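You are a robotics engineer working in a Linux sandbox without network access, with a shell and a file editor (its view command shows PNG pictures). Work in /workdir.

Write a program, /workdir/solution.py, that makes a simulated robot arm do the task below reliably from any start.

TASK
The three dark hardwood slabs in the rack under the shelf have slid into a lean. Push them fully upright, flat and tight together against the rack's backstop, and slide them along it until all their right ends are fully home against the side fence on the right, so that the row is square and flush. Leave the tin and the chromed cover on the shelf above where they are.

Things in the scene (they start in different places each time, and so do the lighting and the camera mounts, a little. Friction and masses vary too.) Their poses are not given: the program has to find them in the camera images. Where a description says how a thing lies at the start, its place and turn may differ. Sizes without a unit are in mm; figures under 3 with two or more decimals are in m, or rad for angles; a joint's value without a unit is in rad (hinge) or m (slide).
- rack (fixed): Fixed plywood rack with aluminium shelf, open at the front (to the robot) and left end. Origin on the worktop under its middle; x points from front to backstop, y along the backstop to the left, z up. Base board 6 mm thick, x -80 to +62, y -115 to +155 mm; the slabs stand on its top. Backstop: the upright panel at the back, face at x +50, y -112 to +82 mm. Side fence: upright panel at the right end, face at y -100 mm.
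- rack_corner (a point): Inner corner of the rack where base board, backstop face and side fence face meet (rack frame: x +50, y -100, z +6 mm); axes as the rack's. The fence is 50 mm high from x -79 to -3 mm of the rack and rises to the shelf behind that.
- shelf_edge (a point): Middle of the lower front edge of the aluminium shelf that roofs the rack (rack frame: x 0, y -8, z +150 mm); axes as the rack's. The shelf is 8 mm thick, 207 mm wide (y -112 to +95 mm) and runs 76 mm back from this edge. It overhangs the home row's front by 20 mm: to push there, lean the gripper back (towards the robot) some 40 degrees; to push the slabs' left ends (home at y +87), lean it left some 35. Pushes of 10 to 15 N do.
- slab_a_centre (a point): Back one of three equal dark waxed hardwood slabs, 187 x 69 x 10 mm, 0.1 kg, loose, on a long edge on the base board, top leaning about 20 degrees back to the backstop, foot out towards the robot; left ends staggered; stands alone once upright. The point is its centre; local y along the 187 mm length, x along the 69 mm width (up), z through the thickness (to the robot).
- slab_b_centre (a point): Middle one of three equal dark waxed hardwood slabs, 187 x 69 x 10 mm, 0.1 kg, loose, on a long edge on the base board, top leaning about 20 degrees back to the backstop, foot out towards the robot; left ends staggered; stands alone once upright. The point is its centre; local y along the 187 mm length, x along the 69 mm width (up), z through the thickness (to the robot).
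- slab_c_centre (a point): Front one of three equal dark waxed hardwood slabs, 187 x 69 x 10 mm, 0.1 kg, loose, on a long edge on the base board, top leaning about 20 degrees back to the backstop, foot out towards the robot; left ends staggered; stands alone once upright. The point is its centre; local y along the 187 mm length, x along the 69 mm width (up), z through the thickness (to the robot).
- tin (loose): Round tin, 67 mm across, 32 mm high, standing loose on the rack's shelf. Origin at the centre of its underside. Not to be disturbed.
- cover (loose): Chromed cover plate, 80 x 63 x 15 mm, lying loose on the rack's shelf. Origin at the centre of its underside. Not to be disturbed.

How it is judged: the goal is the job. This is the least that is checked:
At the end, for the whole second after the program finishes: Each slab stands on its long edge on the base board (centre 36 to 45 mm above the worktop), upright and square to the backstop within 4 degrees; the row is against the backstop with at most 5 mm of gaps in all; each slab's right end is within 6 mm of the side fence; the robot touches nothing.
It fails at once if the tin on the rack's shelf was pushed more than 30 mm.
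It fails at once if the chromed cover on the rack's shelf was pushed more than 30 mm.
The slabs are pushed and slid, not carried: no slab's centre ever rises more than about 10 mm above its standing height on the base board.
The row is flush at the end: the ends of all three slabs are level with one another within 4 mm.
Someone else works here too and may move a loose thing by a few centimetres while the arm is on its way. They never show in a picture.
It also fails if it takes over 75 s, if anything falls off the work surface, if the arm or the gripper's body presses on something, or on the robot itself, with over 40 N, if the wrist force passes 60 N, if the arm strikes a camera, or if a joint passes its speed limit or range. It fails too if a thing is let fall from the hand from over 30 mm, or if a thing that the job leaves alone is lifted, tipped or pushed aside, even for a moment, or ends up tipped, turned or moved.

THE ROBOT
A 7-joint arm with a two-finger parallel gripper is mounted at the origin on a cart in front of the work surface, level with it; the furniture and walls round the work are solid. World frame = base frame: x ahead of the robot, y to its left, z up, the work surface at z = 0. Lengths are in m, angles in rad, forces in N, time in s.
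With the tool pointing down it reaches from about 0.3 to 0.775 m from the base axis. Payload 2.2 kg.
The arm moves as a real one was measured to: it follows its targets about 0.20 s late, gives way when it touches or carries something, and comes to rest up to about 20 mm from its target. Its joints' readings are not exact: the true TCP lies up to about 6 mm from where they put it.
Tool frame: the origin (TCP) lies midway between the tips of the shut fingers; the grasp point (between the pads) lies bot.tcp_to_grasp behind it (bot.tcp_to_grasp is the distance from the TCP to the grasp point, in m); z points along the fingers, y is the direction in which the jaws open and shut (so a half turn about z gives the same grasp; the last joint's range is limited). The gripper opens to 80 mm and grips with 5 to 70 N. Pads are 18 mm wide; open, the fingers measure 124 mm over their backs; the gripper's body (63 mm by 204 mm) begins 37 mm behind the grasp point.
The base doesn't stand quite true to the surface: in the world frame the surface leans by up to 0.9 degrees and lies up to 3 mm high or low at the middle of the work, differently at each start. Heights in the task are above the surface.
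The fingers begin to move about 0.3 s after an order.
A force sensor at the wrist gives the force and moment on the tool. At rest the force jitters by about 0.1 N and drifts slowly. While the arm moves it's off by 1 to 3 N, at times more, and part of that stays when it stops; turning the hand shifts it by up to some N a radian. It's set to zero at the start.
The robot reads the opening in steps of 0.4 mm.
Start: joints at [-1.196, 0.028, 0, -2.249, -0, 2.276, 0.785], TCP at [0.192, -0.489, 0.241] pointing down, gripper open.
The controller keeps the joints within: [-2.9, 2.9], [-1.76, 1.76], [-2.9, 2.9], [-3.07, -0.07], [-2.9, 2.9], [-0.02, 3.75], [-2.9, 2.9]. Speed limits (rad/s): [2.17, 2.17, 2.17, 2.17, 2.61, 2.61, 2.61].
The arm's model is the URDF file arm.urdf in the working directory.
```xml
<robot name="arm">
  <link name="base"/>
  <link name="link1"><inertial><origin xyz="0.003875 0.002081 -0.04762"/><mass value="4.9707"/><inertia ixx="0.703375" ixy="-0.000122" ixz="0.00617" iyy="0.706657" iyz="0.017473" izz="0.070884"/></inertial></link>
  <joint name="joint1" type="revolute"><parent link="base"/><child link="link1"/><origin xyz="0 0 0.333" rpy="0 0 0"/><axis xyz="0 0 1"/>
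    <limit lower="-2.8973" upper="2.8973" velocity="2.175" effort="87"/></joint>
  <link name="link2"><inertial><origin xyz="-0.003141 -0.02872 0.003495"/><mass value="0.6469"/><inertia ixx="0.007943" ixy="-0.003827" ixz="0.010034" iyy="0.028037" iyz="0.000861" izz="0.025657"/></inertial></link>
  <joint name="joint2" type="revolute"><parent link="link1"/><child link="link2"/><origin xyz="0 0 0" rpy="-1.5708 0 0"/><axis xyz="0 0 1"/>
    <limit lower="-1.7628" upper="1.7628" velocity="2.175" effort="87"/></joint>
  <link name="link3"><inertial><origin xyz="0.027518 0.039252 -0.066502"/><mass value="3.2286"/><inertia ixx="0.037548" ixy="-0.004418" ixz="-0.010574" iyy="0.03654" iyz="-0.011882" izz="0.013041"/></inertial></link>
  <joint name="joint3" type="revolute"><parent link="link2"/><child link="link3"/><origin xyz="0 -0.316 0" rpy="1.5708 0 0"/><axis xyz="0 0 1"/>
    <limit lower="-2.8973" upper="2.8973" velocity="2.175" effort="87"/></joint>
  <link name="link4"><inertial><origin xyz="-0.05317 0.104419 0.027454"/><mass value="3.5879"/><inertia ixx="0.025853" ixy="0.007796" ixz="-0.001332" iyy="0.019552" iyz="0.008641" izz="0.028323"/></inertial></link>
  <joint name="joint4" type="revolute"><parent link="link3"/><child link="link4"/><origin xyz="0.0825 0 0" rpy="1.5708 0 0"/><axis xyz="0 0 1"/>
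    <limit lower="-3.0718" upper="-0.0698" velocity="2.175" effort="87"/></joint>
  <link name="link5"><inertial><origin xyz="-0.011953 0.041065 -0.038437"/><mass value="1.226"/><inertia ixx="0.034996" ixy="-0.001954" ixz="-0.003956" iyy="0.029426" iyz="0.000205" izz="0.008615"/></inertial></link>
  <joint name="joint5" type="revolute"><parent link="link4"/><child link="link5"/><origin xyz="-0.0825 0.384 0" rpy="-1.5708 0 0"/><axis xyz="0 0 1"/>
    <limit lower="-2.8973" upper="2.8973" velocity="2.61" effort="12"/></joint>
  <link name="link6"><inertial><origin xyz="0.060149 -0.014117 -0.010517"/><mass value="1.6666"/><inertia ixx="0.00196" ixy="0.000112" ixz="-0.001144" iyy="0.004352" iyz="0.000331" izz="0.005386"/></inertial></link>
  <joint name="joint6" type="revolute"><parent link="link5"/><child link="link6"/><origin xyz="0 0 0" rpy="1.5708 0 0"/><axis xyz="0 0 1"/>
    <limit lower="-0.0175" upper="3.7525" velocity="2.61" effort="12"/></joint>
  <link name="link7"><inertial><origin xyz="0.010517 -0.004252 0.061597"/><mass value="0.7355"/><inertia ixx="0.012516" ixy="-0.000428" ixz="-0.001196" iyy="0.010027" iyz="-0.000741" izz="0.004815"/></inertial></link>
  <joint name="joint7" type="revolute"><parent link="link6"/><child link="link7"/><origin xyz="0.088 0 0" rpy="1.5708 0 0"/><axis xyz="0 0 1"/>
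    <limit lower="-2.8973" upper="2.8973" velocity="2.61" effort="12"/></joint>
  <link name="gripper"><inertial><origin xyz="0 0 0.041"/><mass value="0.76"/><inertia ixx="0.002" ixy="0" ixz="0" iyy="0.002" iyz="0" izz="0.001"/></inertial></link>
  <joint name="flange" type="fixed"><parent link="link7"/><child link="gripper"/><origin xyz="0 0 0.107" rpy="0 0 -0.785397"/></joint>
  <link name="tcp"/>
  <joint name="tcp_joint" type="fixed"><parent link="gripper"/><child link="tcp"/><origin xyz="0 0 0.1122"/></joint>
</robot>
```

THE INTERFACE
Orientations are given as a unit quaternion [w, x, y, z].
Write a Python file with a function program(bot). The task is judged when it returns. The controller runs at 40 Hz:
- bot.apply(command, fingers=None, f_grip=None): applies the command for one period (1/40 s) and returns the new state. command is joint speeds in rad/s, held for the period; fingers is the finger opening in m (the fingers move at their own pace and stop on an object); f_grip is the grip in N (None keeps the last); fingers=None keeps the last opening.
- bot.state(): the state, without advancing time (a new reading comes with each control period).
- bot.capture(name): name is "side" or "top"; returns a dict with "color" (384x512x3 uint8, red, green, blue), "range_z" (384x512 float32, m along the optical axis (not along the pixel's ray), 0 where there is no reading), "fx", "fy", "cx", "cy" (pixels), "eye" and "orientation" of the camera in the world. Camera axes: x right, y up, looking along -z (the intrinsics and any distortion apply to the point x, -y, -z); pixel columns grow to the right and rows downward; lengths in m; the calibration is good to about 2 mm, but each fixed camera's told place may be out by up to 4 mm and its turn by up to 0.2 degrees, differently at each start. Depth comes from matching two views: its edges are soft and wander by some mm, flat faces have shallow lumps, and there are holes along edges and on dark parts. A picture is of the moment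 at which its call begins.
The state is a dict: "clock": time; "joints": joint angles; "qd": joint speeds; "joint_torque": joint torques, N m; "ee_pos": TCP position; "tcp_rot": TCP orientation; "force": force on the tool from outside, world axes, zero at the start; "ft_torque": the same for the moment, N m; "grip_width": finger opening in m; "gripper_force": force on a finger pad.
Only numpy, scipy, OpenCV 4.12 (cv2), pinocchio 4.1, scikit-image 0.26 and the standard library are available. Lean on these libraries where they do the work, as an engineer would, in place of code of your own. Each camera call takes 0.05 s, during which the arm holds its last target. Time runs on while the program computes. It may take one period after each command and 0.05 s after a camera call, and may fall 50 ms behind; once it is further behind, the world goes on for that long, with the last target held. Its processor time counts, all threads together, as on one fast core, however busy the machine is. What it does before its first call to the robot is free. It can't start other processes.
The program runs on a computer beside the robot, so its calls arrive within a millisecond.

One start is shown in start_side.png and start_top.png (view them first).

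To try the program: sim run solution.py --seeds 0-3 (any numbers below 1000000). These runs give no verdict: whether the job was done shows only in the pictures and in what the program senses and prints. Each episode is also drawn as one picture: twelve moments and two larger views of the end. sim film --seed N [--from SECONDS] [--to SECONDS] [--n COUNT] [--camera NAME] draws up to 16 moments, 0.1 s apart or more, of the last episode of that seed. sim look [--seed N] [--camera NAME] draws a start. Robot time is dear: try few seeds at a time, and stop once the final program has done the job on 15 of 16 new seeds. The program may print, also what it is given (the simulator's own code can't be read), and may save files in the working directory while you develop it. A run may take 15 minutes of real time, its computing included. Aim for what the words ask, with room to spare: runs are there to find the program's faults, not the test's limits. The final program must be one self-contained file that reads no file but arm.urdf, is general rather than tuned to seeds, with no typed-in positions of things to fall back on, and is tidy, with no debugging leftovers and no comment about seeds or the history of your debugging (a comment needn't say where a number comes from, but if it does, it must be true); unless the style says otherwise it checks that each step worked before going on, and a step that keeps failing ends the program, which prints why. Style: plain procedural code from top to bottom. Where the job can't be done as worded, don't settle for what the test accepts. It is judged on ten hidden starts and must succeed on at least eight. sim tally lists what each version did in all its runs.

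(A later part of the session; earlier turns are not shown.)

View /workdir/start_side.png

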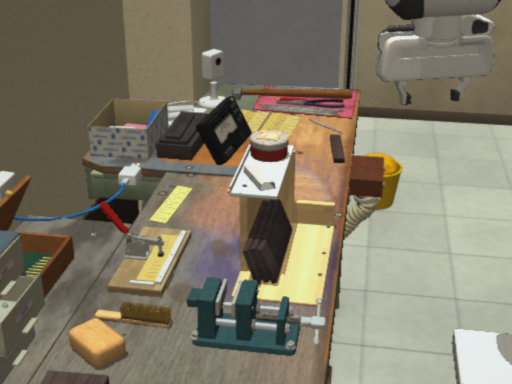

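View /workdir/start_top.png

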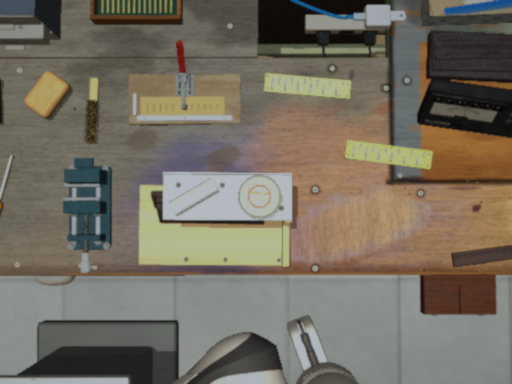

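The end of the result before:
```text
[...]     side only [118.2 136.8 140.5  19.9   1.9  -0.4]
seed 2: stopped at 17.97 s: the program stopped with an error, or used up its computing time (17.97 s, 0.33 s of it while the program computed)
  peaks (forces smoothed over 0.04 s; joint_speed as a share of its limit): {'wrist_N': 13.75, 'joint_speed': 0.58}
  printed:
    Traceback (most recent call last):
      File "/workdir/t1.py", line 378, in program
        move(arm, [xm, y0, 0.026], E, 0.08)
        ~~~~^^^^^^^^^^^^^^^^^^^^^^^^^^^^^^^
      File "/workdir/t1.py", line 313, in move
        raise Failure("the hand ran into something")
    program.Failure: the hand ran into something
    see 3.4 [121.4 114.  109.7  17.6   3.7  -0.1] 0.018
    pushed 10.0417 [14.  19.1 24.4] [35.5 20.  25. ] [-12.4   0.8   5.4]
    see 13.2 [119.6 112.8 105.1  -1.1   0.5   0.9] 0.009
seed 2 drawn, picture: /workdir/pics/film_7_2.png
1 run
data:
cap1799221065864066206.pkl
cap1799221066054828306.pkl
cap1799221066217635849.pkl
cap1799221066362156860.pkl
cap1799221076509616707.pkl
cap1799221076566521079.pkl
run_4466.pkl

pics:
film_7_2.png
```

```bash
cd /workdir; cat > lg.py <<'E'
import pickle,sys,numpy as np
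np.set_printoptions(suppress=True,precision=1,linewidth=200)
L=pickle.load(open(sys.argv[1],'rb'))[0]
a,b,n=float(sys.argv[2]),float(sys.argv[3]),int(sys.argv[4])
for r in L[(L[:,0]>a)&(L[:,0]<b)][::n]:
    print('%5.2f'%r[0],'want',r[1:4]*1e3,'at',r[4:7]*1e3,'F',r[7:10],'trim',r[10:16]*1e3,'rot',r[16:19]*1e3, 'dq',(r[26:33]-r[19:26])*1e3 if len(sys.argv)>5 else '')
E
python lg.py data/run_4466.pkl 0 30 8 q
```

View /workdir/pics/film_7_2.png

```text
 0.47 want [-250.1 -107.5  239.3] at [-250.1 -107.5  239.3] F [0.  0.  0.2] trim [ 0.  0.  0. -0. -0.  0.] rot [-0. -0.  0.] dq [ 0.  -0.1  0.  -0.4  0.2  0.5 -0.5]
 0.68 want [-246.  -103.6  236.7] at [-250.2 -107.4  239.2] F [-0.1  0.1  0. ] trim [ 0.  0. -0. -0. -0.  0.] rot [-0.3 -0.3  0.4] dq [  2.5 -10.6   4.1 -26.   18.1  36.1 -37.4]
 0.88 want [-235.8  -94.   230.1] at [-246.6 -106.   235.3] F [ 0.7 -0.8  0.8] trim [ 0.3  0.3  0.  -1.2 -2.3  1.7] rot [ -5.6 -14.    8.3] dq [   9.   -34.5   10.1  -75.    67.    98.  -111.5]
 1.07 want [-220.4  -79.4  220.3] at [-232.4  -98.9  224.8] F [-0.2 -1.4  0.7] trim [ 0.4  1.8  0.7 -3.8 -7.   4.8] rot [-11.9 -15.   11.4] dq [  19.3  -60.2   12.3 -114.5  124.2  135.5 -193.2]
 1.27 want [-201.2  -61.3  208.1] at [-213.6  -83.3  213.9] F [-0.7 -1.8  1.2] trim [ -0.5   3.8   2.2  -8.6 -10.3   8.3] rot [-18.8  -7.2  12. ] dq [  38.4  -61.6    9.2 -119.3  199.9  140.3 -282.4]
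 1.48 want [-180.1  -41.3  194.6] at [-195.4  -62.5  203.9] F [ 0.5  0.1 -1.6] trim [ -1.9   5.2   3.5 -15.4 -11.4  12.6] rot [-26.6  -4.5  19.6] dq [  47.6  -41.5    3.1  -80.8  231.5   98.4 -305.9]
 1.68 want [-158.9  -21.3  181.2] at [-182.6  -44.3  195.4] F [ 0.1  0.2 -0.1] trim [ -1.9   6.5   3.6 -25.8 -16.3  24.3] rot [-42.  -28.8  58.3] dq [  44.   -21.9    3.   -42.   238.6   56.3 -306.6]
 1.88 want [-139.8   -3.1  169. ] at [-171.8  -29.5  188.7] F [-0.2 -0.8  0.9] trim [  1.    8.8   2.1 -41.7 -31.1  50.9] rot [-61.6 -64.8 112.6] dq [  33.1   -5.2    6.8  -15.7  233.    24.2 -304.7]
 2.08 want [-124.3   11.4  159.1] at [-161.   -15.8  184.4] F [ 0.2 -0.1 -0.6] trim [  6.8  12.5  -1.7 -62.6 -55.3  92.7] rot [-72.5 -91.4 157.3] dq [  20.    16.6    9.1    3.9  217.    -8.7 -305.2]
 2.27 want [-114.1   21.1  152.6] at [-149.8   -2.4  177.2] F [ 0.6 -0.5  0.4] trim [ 14.5  17.3  -7.3 -82.3 -85.6 100. ] rot [ -58.7 -105.7  175.2] dq [   7.4   35.4    7.5   16.6  199.7  -56.6 -308.7]
 2.48 want [-110.1   25.   150. ] at [-135.6   15.4  165.6] F [-1.1 -0.7 -0. ] trim [  22.2   20.9  -12.4  -96.8 -100.   100. ] rot [-37.8 -84.7 137. ] dq [   3.    58.3    8.1   28.2  184.2  -85.9 -310.3]
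 2.67 want [-106.1   25.   134.4] at [-115.9   35.2  152.6] F [-1.6  0.1 -0.3] trim [  27.1   20.8  -15.2  -99.5 -100.   100. ] rot [ 11.  -13.3  41.4] dq [  10.1  134.6   12.4   67.7  173.8  -94.4 -310.8]
 2.88 want [-96.2  25.   94.7] at [-91.6  51.1 127.4] F [-0.5  1.2  0.1] trim [ 25.9  15.3 -15.  -84.8 -88.3  91.1] rot [ 73.2  70.  -66.8] dq [   4.9  186.    -2.2  114.3   92.7  -27.9 -141.2]
 3.08 want [-90.1  25.   70.3] at [-80.   48.3  86.9] F [-0.3 -0.2 -0.4] trim [ 21.4   7.5 -14.2 -61.5 -66.2  65.9] rot [ 74.4  69.3 -87.9] dq [  0.6 122.1  -8.2  91.   41.   -4.9 -38.4]
 3.27 want [-90.  25.  70.] at [-74.4  41.1  58.8] F [ 0.1 -0.1 -1.5] trim [ 16.9   1.4 -12.5 -43.4 -48.1  40.8] rot [ 49.5  53.8 -79.9] dq [-3.5 19.9 -7.4 31.8  6.9 13.8 23.4]
 3.79 want [-89.3  24.9  69.5] at [-75.5  28.2  55.9] F [-0.2  0.1  0.3] trim [ 12.3  -1.8  -8.3 -30.  -33.5  20.7] rot [ 39.3  41.6 -43.6] dq [ -5.1 -12.6   2.3   1.  -11.6  15.7  37.3]
 3.99 want [-81.6  24.3  63.9] at [-76.5  26.9  55.7] F [0.2 0.4 0. ] trim [  8.1  -2.7  -4.1 -18.9 -21.7   8.8] rot [ 33.4  36.4 -33.6] dq [  1.   -3.7   6.   14.  -16.8  26.   52. ]
 4.19 want [-67.1  23.2  53.6] at [-75.3  23.3  57.3] F [-0.9  0.3  0.7] trim [  5.3  -2.9  -0.9 -10.2 -11.7   1.7] rot [ 26.4  31.8 -16.2] dq [15.1 31.6 12.6 45.1 -8.2 36.9 47.8]
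 4.39 want [-50.1  21.8  41.4] at [-66.2  22.1  56.3] F [-1.2 -0.4  0.5] trim [ 4.8 -2.5 -0.6 -3.1 -2.9 -1.5] rot [21.3 26.4 -9.4] dq [24.4 70.8 13.7 76.4  7.6 41.8 34.3]
 4.59 want [-35.7  20.7  31.1] at [-50.4  23.4  46.6] F [-0.1  0.1  0.4] trim [ 5.4 -2.6 -2.4  1.8  3.2 -5.3] rot [ 12.3  15.1 -16. ] dq [21.  78.6 10.8 83.3 24.1 39.1 19.3]
 4.79 want [-27.9  20.1  25.5] at [-35.7  23.   33.5] F [0.7 0.6 0. ] trim [  6.   -3.3  -4.    4.1   5.8 -11.1] rot [  4.2   5.  -20.1] dq [12.2 55.2  8.  62.4 30.5 32.4 10.9]
 4.99 want [-27.2  20.   25. ] at [-27.4  21.   23.9] F [-0.3 -0.1 -0.9] trim [  6.2  -3.8  -4.4   4.6   6.4 -16.5] rot [  0.2  -0.1 -15.9] dq [ 3.8 20.9  6.6 29.9 26.2 25.1  9.9]
 5.19 want [-27.2  20.   25. ] at [-25.5  18.8  21.1] F [ 0.1 -0.2 -0.1] trim [  5.9  -3.8  -3.6   4.4   6.  -20.2] rot [-0.9 -1.7 -9.2] dq [ 3.   6.4  6.7 15.5 24.6 22.1  9.1]
 5.39 want [-27.2  20.   25. ] at [-25.3  18.   21.4] F [-0.5  0.1  0.3] trim [  5.4  -3.4  -2.4   4.2   5.5 -22. ] rot [-0.5 -1.5 -4.2] dq [ 2.8  2.   7.  10.1 23.3 20.5  8.2]
 5.59 want [-27.2  20.   25. ] at [-25.4  17.9  21.4] F [-0.6  0.2  0.3] trim [  4.8  -2.7  -1.3   3.9   5.1 -22.8] rot [-1.2 -1.5 -1.3] dq [ 2.7 -2.3  7.4  6.1 22.6 19.9  7.3]
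 5.79 want [-24.7  20.   25. ] at [-25.4  17.8  21.3] F [-0.1  0.2  0. ] trim [  4.6  -2.1  -0.2   3.5   4.6 -22.9] rot [-1.6 -1.3  0.3] dq [ 5.5 -2.9  9.3  8.8 22.5 23.2  9.9]
 5.99 want [-20.7  20.   25. ] at [-23.8  18.7  21.9] F [-0.1  0.2 -0.1] trim [  4.6  -1.5   0.8   3.    4.3 -22.8] rot [-1.6 -0.8 -0.1] dq [ 9.2 -1.1  9.3 14.4 21.8 26.6 14.8]
 6.19 want [-16.7  20.   25. ] at [-19.8  19.6  23.4] F [-0.   0.1 -0.1] trim [  4.6  -1.3   1.6   2.8   4.2 -23.1] rot [ 0.3 -0.1 -1.6] dq [ 9.1  1.8  8.6 17.1 20.6 26.7 17.3]
 6.39 want [-12.7  20.   25. ] at [-15.8  20.1  25.1] F [ 0.1  0.1 -0.8] trim [  4.6  -1.2   1.8   3.1   4.2 -23.6] rot [ 1.2  0.1 -1.9] dq [ 8.1  6.4  8.4 20.3 20.3 26.3 16.9]
 6.59 want [-8.7 20.  25. ] at [-12.1  20.4  26.8] F [ 0.  -0.  -0.3] trim [  4.6  -1.3   1.6   3.5   4.3 -24.1] rot [ 1.7  0.7 -1.3] dq [ 7.9 12.5  8.3 24.8 20.2 26.2 16. ]
 6.79 want [-4.7 20.  25. ] at [-8.5 20.5 28.1] F [ 0.7  0.3 -0.3] trim [  4.6  -1.4   0.8   4.1   4.7 -24.4] rot [ 2.1  1.3 -0.7] dq [ 7.9 19.   8.2 29.6 20.  26.3 15.1]
 6.99 want [-0.7 20.  25. ] at [-5.5 20.4 27.7] F [-1.7  0.2  1.8] trim [  4.6  -1.6  -0.1   4.7   5.  -24.5] rot [ 2.   0.  -0.1] dq [ 7.9 22.1  8.6 32.9 19.6 25.4 15.2]
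 7.19 want [ 3.3 20.  25. ] at [-3.5 19.9 27.6] F [-2.8  0.7  2.5] trim [  4.6  -1.6  -0.9   5.3   4.7 -24.3] rot [ 2.3 -1.3  1.5] dq [ 9.5 26.3  9.5 37.9 19.  24.9 16.2]
 7.39 want [ 7.1 20.  25. ] at [-1.6 19.5 27.4] F [-5.4  1.6  3.9] trim [  4.6  -1.5  -1.7   6.1   4.1 -23.6] rot [ 2.8 -2.9  2.9] dq [10.5 30.2 10.4 42.3 18.2 23.2 17. ]
 7.59 want [10.4 20.  25. ] at [-0.5 19.3 27.4] F [-4.8  0.7  3.5] trim [  4.6  -1.4  -2.4   7.1   2.7 -22.5] rot [ 3.3 -5.   4.2] dq [11.3 34.9 11.4 47.6 17.4 21.2 17.6]
 7.79 want [13.9 20.  25. ] at [ 3.  18.8 27.1] F [-4.5  0.7  2.7] trim [  4.6  -1.1  -3.1   8.    1.5 -21.2] rot [ 3.  -3.   4.2] dq [11.9 35.2 11.8 47.2 16.4 21.8 18.2]
 7.99 want [17.5 20.  25. ] at [ 7.7 18.7 26.4] F [-3.6  0.1  2.6] trim [  4.6  -0.7  -3.7   8.7   1.1 -20.1] rot [ 2.  -0.1  3.3] dq [11.9 33.1 11.6 44.4 15.  23.6 18.8]
 8.19 want [21.5 20.  25. ] at [12.8 19.3 25.3] F [-3.6 -0.6  2.4] trim [  4.6  -0.4  -4.    9.1   1.4 -19.3] rot [0.5 1.6 2.1] dq [11.4 29.8 11.2 41.6 12.9 25.1 20.1]
 8.39 want [24.8 20.  25. ] at [13.5 19.  24.3] F [-5.9  0.5  3.3] trim [  4.6  -0.1  -3.9   9.4   1.1 -18.4] rot [ 1.4 -3.3  3.8] dq [11.7 30.2 12.8 44.5 10.8 21.2 22.4]
 8.59 want [27.6 20.  25. ] at [13.6 19.  24.3] F [-7.5  0.6  3.8] trim [  4.6   0.2  -3.7  10.   -0.4 -17. ] rot [ 2.2 -6.4  5.3] dq [12.6 33.5 13.8 49.8  8.8 18.  24.4]
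 8.79 want [29.8 20.  25. ] at [13.7 19.  24.4] F [-9.   0.7  4.9] trim [  4.6   0.5  -3.5  10.7  -2.7 -15.3] rot [ 2.7 -8.3  6. ] dq [13.1 36.  14.8 53.8  7.2 15.  25.9]
 8.99 want [31.7 20.  25. ] at [13.8 19.  24.4] F [-10.    0.9   4.8] trim [  4.6   0.8  -3.3  11.6  -5.3 -13.4] rot [ 2.9 -8.8  6.2] dq [13.6 38.  15.7 57.1  5.7 13.  27.5]
 9.19 want [33.3 20.  25. ] at [13.9 19.  24.4] F [-10.6   0.7   4.9] trim [  4.6   1.1  -3.1  12.5  -7.9 -11.6] rot [ 2.9 -8.7  6.1] dq [13.9 39.6 16.6 59.9  4.3 11.3 28.8]
 9.39 want [34.6 20.  25. ] at [13.9 19.  24.4] F [-11.2   0.8   5.1] trim [  4.6   1.4  -2.9  13.4 -10.5  -9.8] rot [ 2.9 -8.7  6. ] dq [14.  40.9 17.4 62.   3.1  9.3 29.7]
 9.59 want [35.5 20.  25. ] at [13.9 19.  24.4] F [-12.2   0.7   5.2] trim [  4.6   1.7  -2.8  14.2 -13.1  -8. ] rot [ 2.9 -8.6  6. ] dq [13.7 41.6 18.1 63.   2.1  6.7 29.9]
 9.79 want [35.5 20.  25. ] at [14.  19.1 24.4] F [-12.2   0.7   5.5] trim [  4.6   2.   -2.6  15.1 -15.7  -6.2] rot [ 2.9 -8.6  6. ] dq [12.4 40.9 18.3 61.6  1.5  2.9 28.7]
 9.99 want [35.5 20.  25. ] at [14.  19.1 24.4] F [-12.3   0.8   5.3] trim [  4.6   2.3  -2.4  16.  -18.3  -4.4] rot [ 2.9 -8.6  6. ] dq [11.1 40.3 18.6 60.2  1.  -0.9 27.5]
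10.19 want [34.4 20.  25. ] at [13.9 19.1 24.4] F [-12.3   0.6   5.3] trim [  4.6   2.6  -2.2  16.9 -20.8  -2.6] rot [ 2.9 -8.6  6. ] dq [ 8.7 38.2 18.4 56.   0.8 -6.2 24.7]
10.39 want [29.7 19.9 24.9] at [14.  19.1 24.4] F [-12.2   0.8   5.4] trim [  4.6   2.8  -2.1  17.7 -23.4  -0.8] rot [ 2.9 -8.6  6. ] dq [  2.5  31.2  16.5  42.5   1.9 -16.2  16.6]
10.59 want [22.5 19.7 24.8] at [13.8 19.  24.4] F [-10.6   0.5   5.6] trim [  4.6   3.1  -1.9  18.6 -26.    1. ] rot [ 2.8 -8.7  6.1] dq [ -6.4  20.8  13.3  22.5   3.2 -29.9   4.9]
10.79 want [14.  19.5 24.7] at [13.5 19.  24.2] F [-6.1 -0.3  3.6] trim [  4.6   3.3  -1.7  19.4 -28.6   2.9] rot [ 1.9 -7.9  6.5] dq [-15.4   9.1   9.3   0.8   3.7 -42.5  -7.8]
10.99 want [ 6.3 19.3 24.5] at [12.8 19.3 23.9] F [-0.9 -1.   0.7] trim [  4.6   3.5  -1.5  18.9 -29.6   4.9] rot [-5.4  1.   6.7] dq [-18.4  -1.5   5.4 -15.2   3.2 -40.1 -19.2]
11.19 want [ 0.9 19.1 24.4] at [11.1 21.2 22.4] F [ 0.3 -0.1  0.3] trim [  4.6   3.3  -1.2  15.7 -27.9   6.8] rot [-14.4   7.9   5.6] dq [-18.9  -9.5   2.1 -21.4   2.3 -32.  -26.7]
11.39 want [-1.  19.1 24.4] at [ 7.9 21.9 20.5] F [-0.2 -0.4 -0.1] trim [  4.6   2.5  -0.3  10.9 -25.7   8.1] rot [-15.8   6.4   3.3] dq [-15.5 -13.8   0.3 -19.3   1.4 -27.5 -24.1]
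11.59 want [-4.9 19.3 26.4] at [ 5.9 20.9 19.9] F [ 0.6  0.2 -0.5] trim [  2.4   1.8   1.    6.6 -24.1   8.9] rot [-13.    5.    2.6] dq [-17.3 -30.2  -2.6 -35.9  -2.  -30.7 -22.9]
11.79 want [-15.8  20.1  32. ] at [ 1.2 19.8 19.2] F [0.8 0.2 0.4] trim [  0.3   1.4   2.7   3.2 -23.    9.7] rot [-10.3   1.9   2.8] dq [-25.1 -63.4  -5.6 -69.5 -11.8 -40.1 -19.4]
11.99 want [-31.8  21.1  40.2] at [-10.6  18.2  23.8] F [ 0.4 -0.   0.4] trim [ -1.8   1.6   5.3   0.7 -22.7  11. ] rot [-6.8  0.5  6. ] dq [-31.1 -90.9  -7.1 -96.3 -27.1 -47.3 -11.1]
12.19 want [-50.2  22.3  49.6] at [-28.2  17.2  34.2] F [ 1.2 -0.6  0.2] trim [ -3.8   2.5   7.8  -0.7 -22.7  12.9] rot [-2.9  0.2  6. ] dq [ -31.9 -102.5   -8.7 -107.4  -34.8  -50.6   -5.2]
12.39 want [-67.8  23.5  58.6] at [-48.5  18.   46.4] F [ 0.4  0.1 -0. ] trim [ -5.3   3.8   9.6  -0.8 -22.6  14.3] rot [1.6 0.4 3. ] dq [ -29.1  -99.8   -9.9 -102.4  -38.4  -49.7    2.8]
12.59 want [-81.5  24.4  65.6] at [-68.1  20.5  57.6] F [ 0.  -0.9 -0.8] trim [ -6.2   5.   10.6   0.4 -22.4  14.4] rot [ 5.8  0.6 -1.8] dq [-23.7 -85.3  -9.5 -84.4 -37.4 -44.9  12.3]
12.79 want [-89.   24.9  69.5] at [-83.2  23.5  66.4] F [0.3 0.5 0.2] trim [ -6.4   5.7  10.9   2.7 -22.1  13. ] rot [ 9.2  1.3 -6.3] dq [-16.5 -61.6  -7.  -58.3 -31.3 -37.4  20.5]
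12.99 want [-90.  25.  70.] at [-91.4  26.2  71.5] F [ 0.2 -0.1  0.2] trim [ -6.    5.7  10.7   5.9 -21.6  10.7] rot [11.2  2.3 -8.9] dq [ -9.7 -35.2  -3.7 -31.  -23.3 -29.8  25.8]
13.19 want [-90.  25.  70.] at [-92.9  27.7  72.8] F [ 0.2 -0.4 -0.3] trim [ -5.3   5.1   9.9   9.2 -20.8   7.8] rot [10.5  2.9 -9.7] dq [ -8.7 -24.1  -3.3 -19.6 -22.3 -26.9  29.4]
13.65 want [-90.   36.4  75.5] at [-92.9  28.   72.7] F [ 0.5 -0.2  0.1] trim [ -4.4   4.2   9.1  11.5 -19.9   5.4] rot [ 7.   2.8 -7.4] dq [  0.8 -50.4   6.8 -44.3  -1.6 -17.5  25.7]
13.85 want [-90.   66.4  89.9] at [-93.9  35.9  74.3] F [ 0.1 -1.7 -0.9] trim [ -3.4   4.1   8.9  12.9 -19.2   2.9] rot [  1.6   1.9 -11.4] dq [  27.6 -115.7   28.5  -97.8   53.     6.7   23.4]
14.05 want [-90.  104.1 107.9] at [-88.5  64.6  86.2] F [ 0.6 -0.5 -0.1] trim [ -2.8   5.7  10.2  11.3 -17.1  -1.7] rot [-11.   13.6 -17.7] dq [  49.  -166.1   44.2 -127.8   82.7   41.5   35.7]
14.25 want [-90.  135.7 123.1] at [-83.4 105.1 105.6] F [ 0.3  0.3 -0.2] trim [ -4.    7.3  11.9   7.  -12.3  -7.4] rot [-15.1  15.  -19.1] dq [  46.5 -166.    42.7 -117.    72.5   46.5   49. ]
14.45 want [-90.  149.8 129.9] at [-84.3 140.1 124.9] F [0.5 0.6 0.3] trim [ -6.1   7.7  12.7   3.1  -9.1 -13. ] rot [-10.9   7.5 -17.9] dq [  21.7 -107.6   21.7  -73.    44.1   26.6   34.1]
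14.65 want [-90. 150. 130.] at [-90.3 154.7 135.9] F [0.2 0.9 0.6] trim [ -7.    6.8  11.8   1.1  -7.4 -17.6] rot [ -3.2   5.4 -12.1] dq [  4.  -37.9   8.4 -23.5  52.4  23.9   7. ]
14.85 want [-90. 150. 130.] at [-95.4 153.9 137. ] F [ 0.2  0.2 -0.7] trim [ -6.2   5.4   9.7   0.3  -5.5 -18.2] rot [-4.7  6.5  5.7] dq [ 10.4 -11.1  18.5   4.1 114.9  53.1 -20.2]
15.05 want [-90. 150. 130.] at [-98.7 154.4 135.2] F [ 0.2  0.  -0.1] trim [ -4.1   4.2   7.9  -2.9  -3.5 -14.5] rot [-13.6   7.1  14.9] dq [ 14.2   9.5  21.9  36.4 192.   84.3 -72.8]
15.25 want [-90. 150. 130.] at [-98.7 154.9 136.9] F [-0.8  0.4 -0.7] trim [ -1.4   2.8   6.2  -6.   -0.5 -10.1] rot [-5.7 12.8 13.7] dq [   4.    37.4   11.1   67.1  268.4   95.4 -151.7]
15.45 want [-90. 150. 130.] at [-96.7 155.1 138.3] F [-0.1 -0.1  0.7] trim [ 1.   1.3  3.8 -5.4  4.5 -7.7] rot [ 7.5 19.6 -1.4] dq [  -3.8   48.1  -13.8   67.4  285.3   72.2 -207.8]
15.65 want [-90. 150. 130.] at [-95.4 151.5 136.8] F [1.2 1.  0.1] trim [  2.7  -0.1   1.5   6.2   6.2 -34.6] rot [  76.7  -14.2 -197.1] dq [  -1.6   37.7  -42.2   47.1  475.8   44.8 -243.9]
15.85 want [-90. 150. 130.] at [-101.5  136.8  134.4] F [0.3 0.5 0.9] trim [   5.     1.3   -0.3   48.6   -9.8 -100. ] rot [ 192.3  -88.3 -518.6] dq [   5.2   20.9  -43.    18.7  767.8   21.4 -244.3]
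16.05 want [-90. 150. 130.] at [-111.3  125.4  129.8] F [ 0.3 -0.1  0.1] trim [   9.7    6.9   -1.   100.   -51.9 -100. ] rot [ 291.5 -182.3 -854.4] dq [  12.6    7.2  -32.7   -1.8 1066.2    7.9 -214.3]
16.25 want [-90. 150. 130.] at [-118.7  121.   125.2] F [ 0.3 -0.4  0.1] trim [  17.1   15.1   -0.4  100.  -100.  -100. ] rot [  353.6  -279.7 -1168.2] dq [  25.6   -7.5  -18.1  -25.5 1363.9  -27.7 -178.3]
16.45 want [-90. 150. 130.] at [-119.2  127.8  121.1] F [-0.1 -0.3 -0.6] trim [  26.1   23.2    1.7  100.  -100.  -100. ] rot [  363.   -317.1 -1388.6] dq [  35.4  -15.3   -0.3  -31.6 1663.   -63.7 -241.9]
16.65 want [-90. 150. 130.] at [-106.2  141.5  119.7] F [ 0.1 -0.5 -0.3] trim [  30.    28.2    4.6  100.  -100.  -100. ] rot [  394.4  -304.1 -1552.5] dq [  34.2  -18.9   25.9  -19.9 1962.8  -81.6 -323.2]
16.85 want [-89.8 150.  130. ] at [-77.3 161.6 125.3] F [ 0.3 -0.9 -0.2] trim [  29.5   28.2    7.2  100.  -100.  -100. ] rot [  470.9  -263.3 -1677. ] dq [  36.1  -18.5   36.2    2.8 2262.6 -102.2 -380.6]
17.05 want [-73.4 148.9 127.4] at [-35.2 185.3 141.1] F [1.7 1.6 0.2] trim [  20.5   21.5    6.9  100.  -100.  -100. ] rot [  602.4  -187.4 -1746.4] dq [   8.5   17.8    7.9   41.5 2358.5  -42.  -388.2]
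17.25 want [-37.6 146.5 121.6] at [-12.3 188.1 153.9] F [0.2 0.6 0.1] trim [   2.6    9.8    1.1  100.  -100.  -100. ] rot [  672.5  -150.2 -1757.6] dq [  -8.1   95.7  -12.6   84.  2317.4  -22.  -369.6]
17.45 want [  2.6 143.8 115.2] at [  6.3 179.4 150.8] F [ 0.2  0.9 -1. ] trim [ -12.2   -1.4   -7.7  100.  -100.  -100. ] rot [  687.7  -137.  -1758.7] dq [  -1.6  143.4  -15.7  127.1 2305.6  -23.5 -354.6]
17.65 want [ 30.2 142.  110.8] at [ 33.1 166.9 138.7] F [ 0.3 -0.5  0.8] trim [ -21.9  -10.1  -16.1  100.  -100.  -100. ] rot [  698.5  -116.4 -1763.4] dq [   4.6  120.2  -15.7  110.2 2311.8  -13.8 -348. ]
17.85 want [ 35.5 141.6 109.5] at [ 51.9 156.  122.2] F [0.6 0.4 0.4] trim [ -28.9  -15.9  -21.8  100.  -100.  -100. ] rot [  694.5  -103.7 -1767.6] dq [   1.5   50.5  -19.5   40.  2306.2    2.1 -334.7]
```

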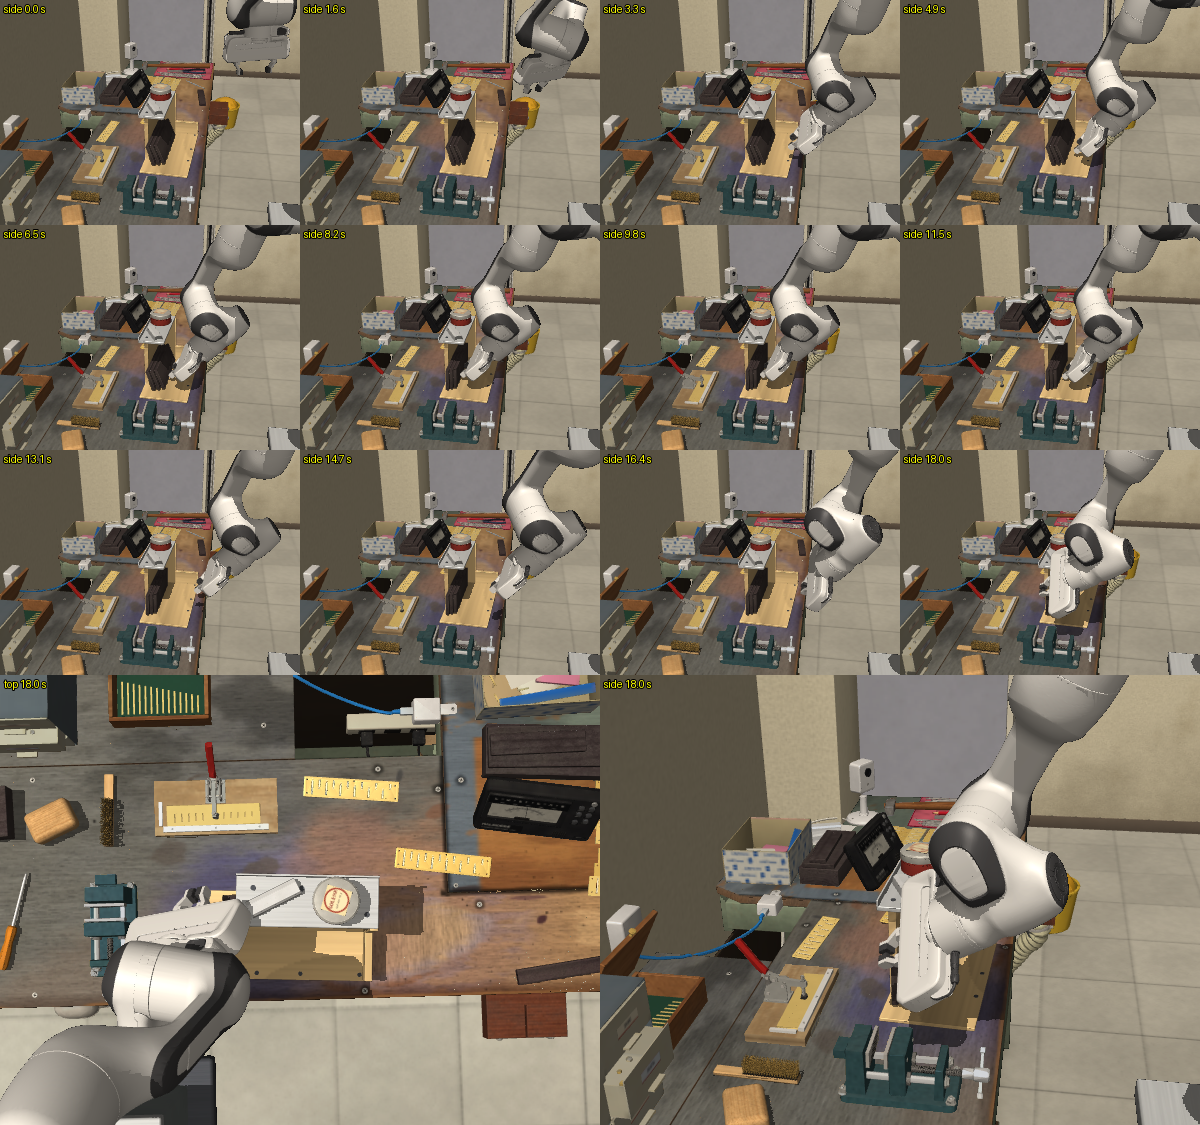

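```bash
cd /workdir; python - <<'E'
import pickle,numpy as np
np.set_printoptions(suppress=True,precision=2,linewidth=200)
L=pickle.load(open('data/run_4466.pkl','rb'))[0]
for r in L[::10]:
    if r[0]<4 or r[0]>13:print('%.2f'%r[0],r[19:26],r[26:33])
E
```

```text
0.47 [-1.2   0.03  0.   -2.25 -0.    2.28  0.79] [-1.2   0.03  0.   -2.25  0.    2.28  0.78]
0.72 [-1.2   0.03  0.   -2.25 -0.    2.28  0.78] [-1.19  0.02  0.01 -2.29  0.03  2.33  0.73]
0.97 [-1.19  0.03  0.01 -2.29  0.03  2.34  0.71] [-1.18 -0.02  0.02 -2.39  0.12  2.46  0.56]
1.23 [-1.17  0.01  0.03 -2.38  0.16  2.49  0.52] [-1.14 -0.05  0.04 -2.5   0.34  2.64  0.25]
1.48 [-1.12 -0.01  0.04 -2.48  0.41  2.65  0.18] [-1.07 -0.06  0.04 -2.56  0.64  2.75 -0.12]
1.73 [-1.06 -0.02  0.04 -2.55  0.71  2.74 -0.19] [-1.02 -0.04  0.05 -2.58  0.95  2.79 -0.5 ]
1.98 [-1.01 -0.02  0.05 -2.57  1.01  2.76 -0.57] [-0.99 -0.02  0.06 -2.57  1.24  2.77 -0.87]
2.23 [-0.98 -0.02  0.06 -2.57  1.3   2.76 -0.94] [-0.97  0.01  0.07 -2.56  1.5   2.71 -1.25]
2.48 [-0.97  0.01  0.07 -2.57  1.54  2.7  -1.31] [-0.97  0.07  0.08 -2.55  1.73  2.61 -1.62]
2.73 [-0.96  0.07  0.08 -2.57  1.76  2.58 -1.69] [-0.95  0.23  0.09 -2.48  1.92  2.5  -1.96]
2.98 [-0.95  0.22  0.09 -2.5   1.92  2.52 -1.94] [-0.95  0.39  0.09 -2.39  1.98  2.51 -2.02]
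3.23 [-0.95  0.37  0.09 -2.41  1.96  2.52 -1.99] [-0.95  0.41  0.08 -2.37  1.97  2.53 -1.97]
3.79 [-0.95  0.41  0.08 -2.37  1.96  2.54 -1.96] [-0.95  0.39  0.08 -2.37  1.94  2.55 -1.92]
13.04 [-0.96  0.34  0.08 -2.42  1.89  2.58 -1.85] [-0.97  0.31  0.08 -2.45  1.86  2.55 -1.82]
13.55 [-0.96  0.33  0.08 -2.42  1.89  2.57 -1.84] [-0.97  0.3   0.08 -2.45  1.87  2.55 -1.82]
13.80 [-0.96  0.32  0.09 -2.43  1.89  2.57 -1.84] [-0.94  0.23  0.11 -2.52  1.92  2.57 -1.82]
14.05 [-0.94  0.26  0.12 -2.5   1.93  2.58 -1.84] [-0.89  0.09  0.16 -2.63  2.02  2.62 -1.8 ]
14.30 [-0.88  0.12  0.18 -2.61  2.03  2.62 -1.82] [-0.84 -0.03  0.22 -2.72  2.09  2.67 -1.77]
14.55 [-0.84  0.    0.22 -2.69  2.09  2.67 -1.78] [-0.83 -0.06  0.23 -2.74  2.12  2.68 -1.76]
14.80 [-0.83 -0.04  0.22 -2.72  2.13  2.68 -1.78] [-0.82 -0.05  0.24 -2.72  2.22  2.73 -1.79]
15.05 [-0.83 -0.04  0.24 -2.72  2.26  2.73 -1.79] [-0.81 -0.03  0.26 -2.68  2.45  2.81 -1.87]
15.30 [-0.82 -0.04  0.26 -2.69  2.53  2.82 -1.9 ] [-0.81  0.01  0.27 -2.62  2.81  2.91 -2.07]
15.55 [-0.81 -0.01  0.27 -2.64  2.83  2.91 -2.12] [-0.82  0.03  0.24 -2.58  3.18  2.96 -2.34]
15.80 [-0.81  0.01  0.23 -2.6   2.87  2.94 -2.37] [-0.81  0.04  0.19 -2.58  3.56  2.97 -2.62]
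16.05 [-0.81  0.03  0.19 -2.6   2.87  2.95 -2.64] [-0.8   0.04  0.16 -2.6   3.93  2.96 -2.85]
16.30 [-0.81  0.04  0.17 -2.61  2.87  2.95 -2.83] [-0.78  0.03  0.15 -2.64  4.31  2.91 -3.02]
16.55 [-0.79  0.04  0.17 -2.63  2.87  2.9  -2.87] [-0.75  0.02  0.18 -2.66  4.68  2.83 -3.15]
16.80 [-0.75  0.04  0.19 -2.64  2.87  2.82 -2.87] [-0.71  0.02  0.23 -2.64  5.06  2.72 -3.24]
17.05 [-0.7   0.04  0.24 -2.63  2.87  2.68 -2.87] [-0.69  0.06  0.24 -2.59  5.23  2.64 -3.26]
17.30 [-0.69  0.05  0.24 -2.58  2.87  2.66 -2.87] [-0.7   0.17  0.23 -2.49  5.18  2.63 -3.24]
17.55 [-0.69  0.15  0.23 -2.49  2.84  2.64 -2.87] [-0.69  0.29  0.22 -2.37  5.15  2.62 -3.22]
17.80 [-0.69  0.27  0.22 -2.38  2.81  2.63 -2.87] [-0.69  0.34  0.2  -2.32  5.12  2.63 -3.21]
```

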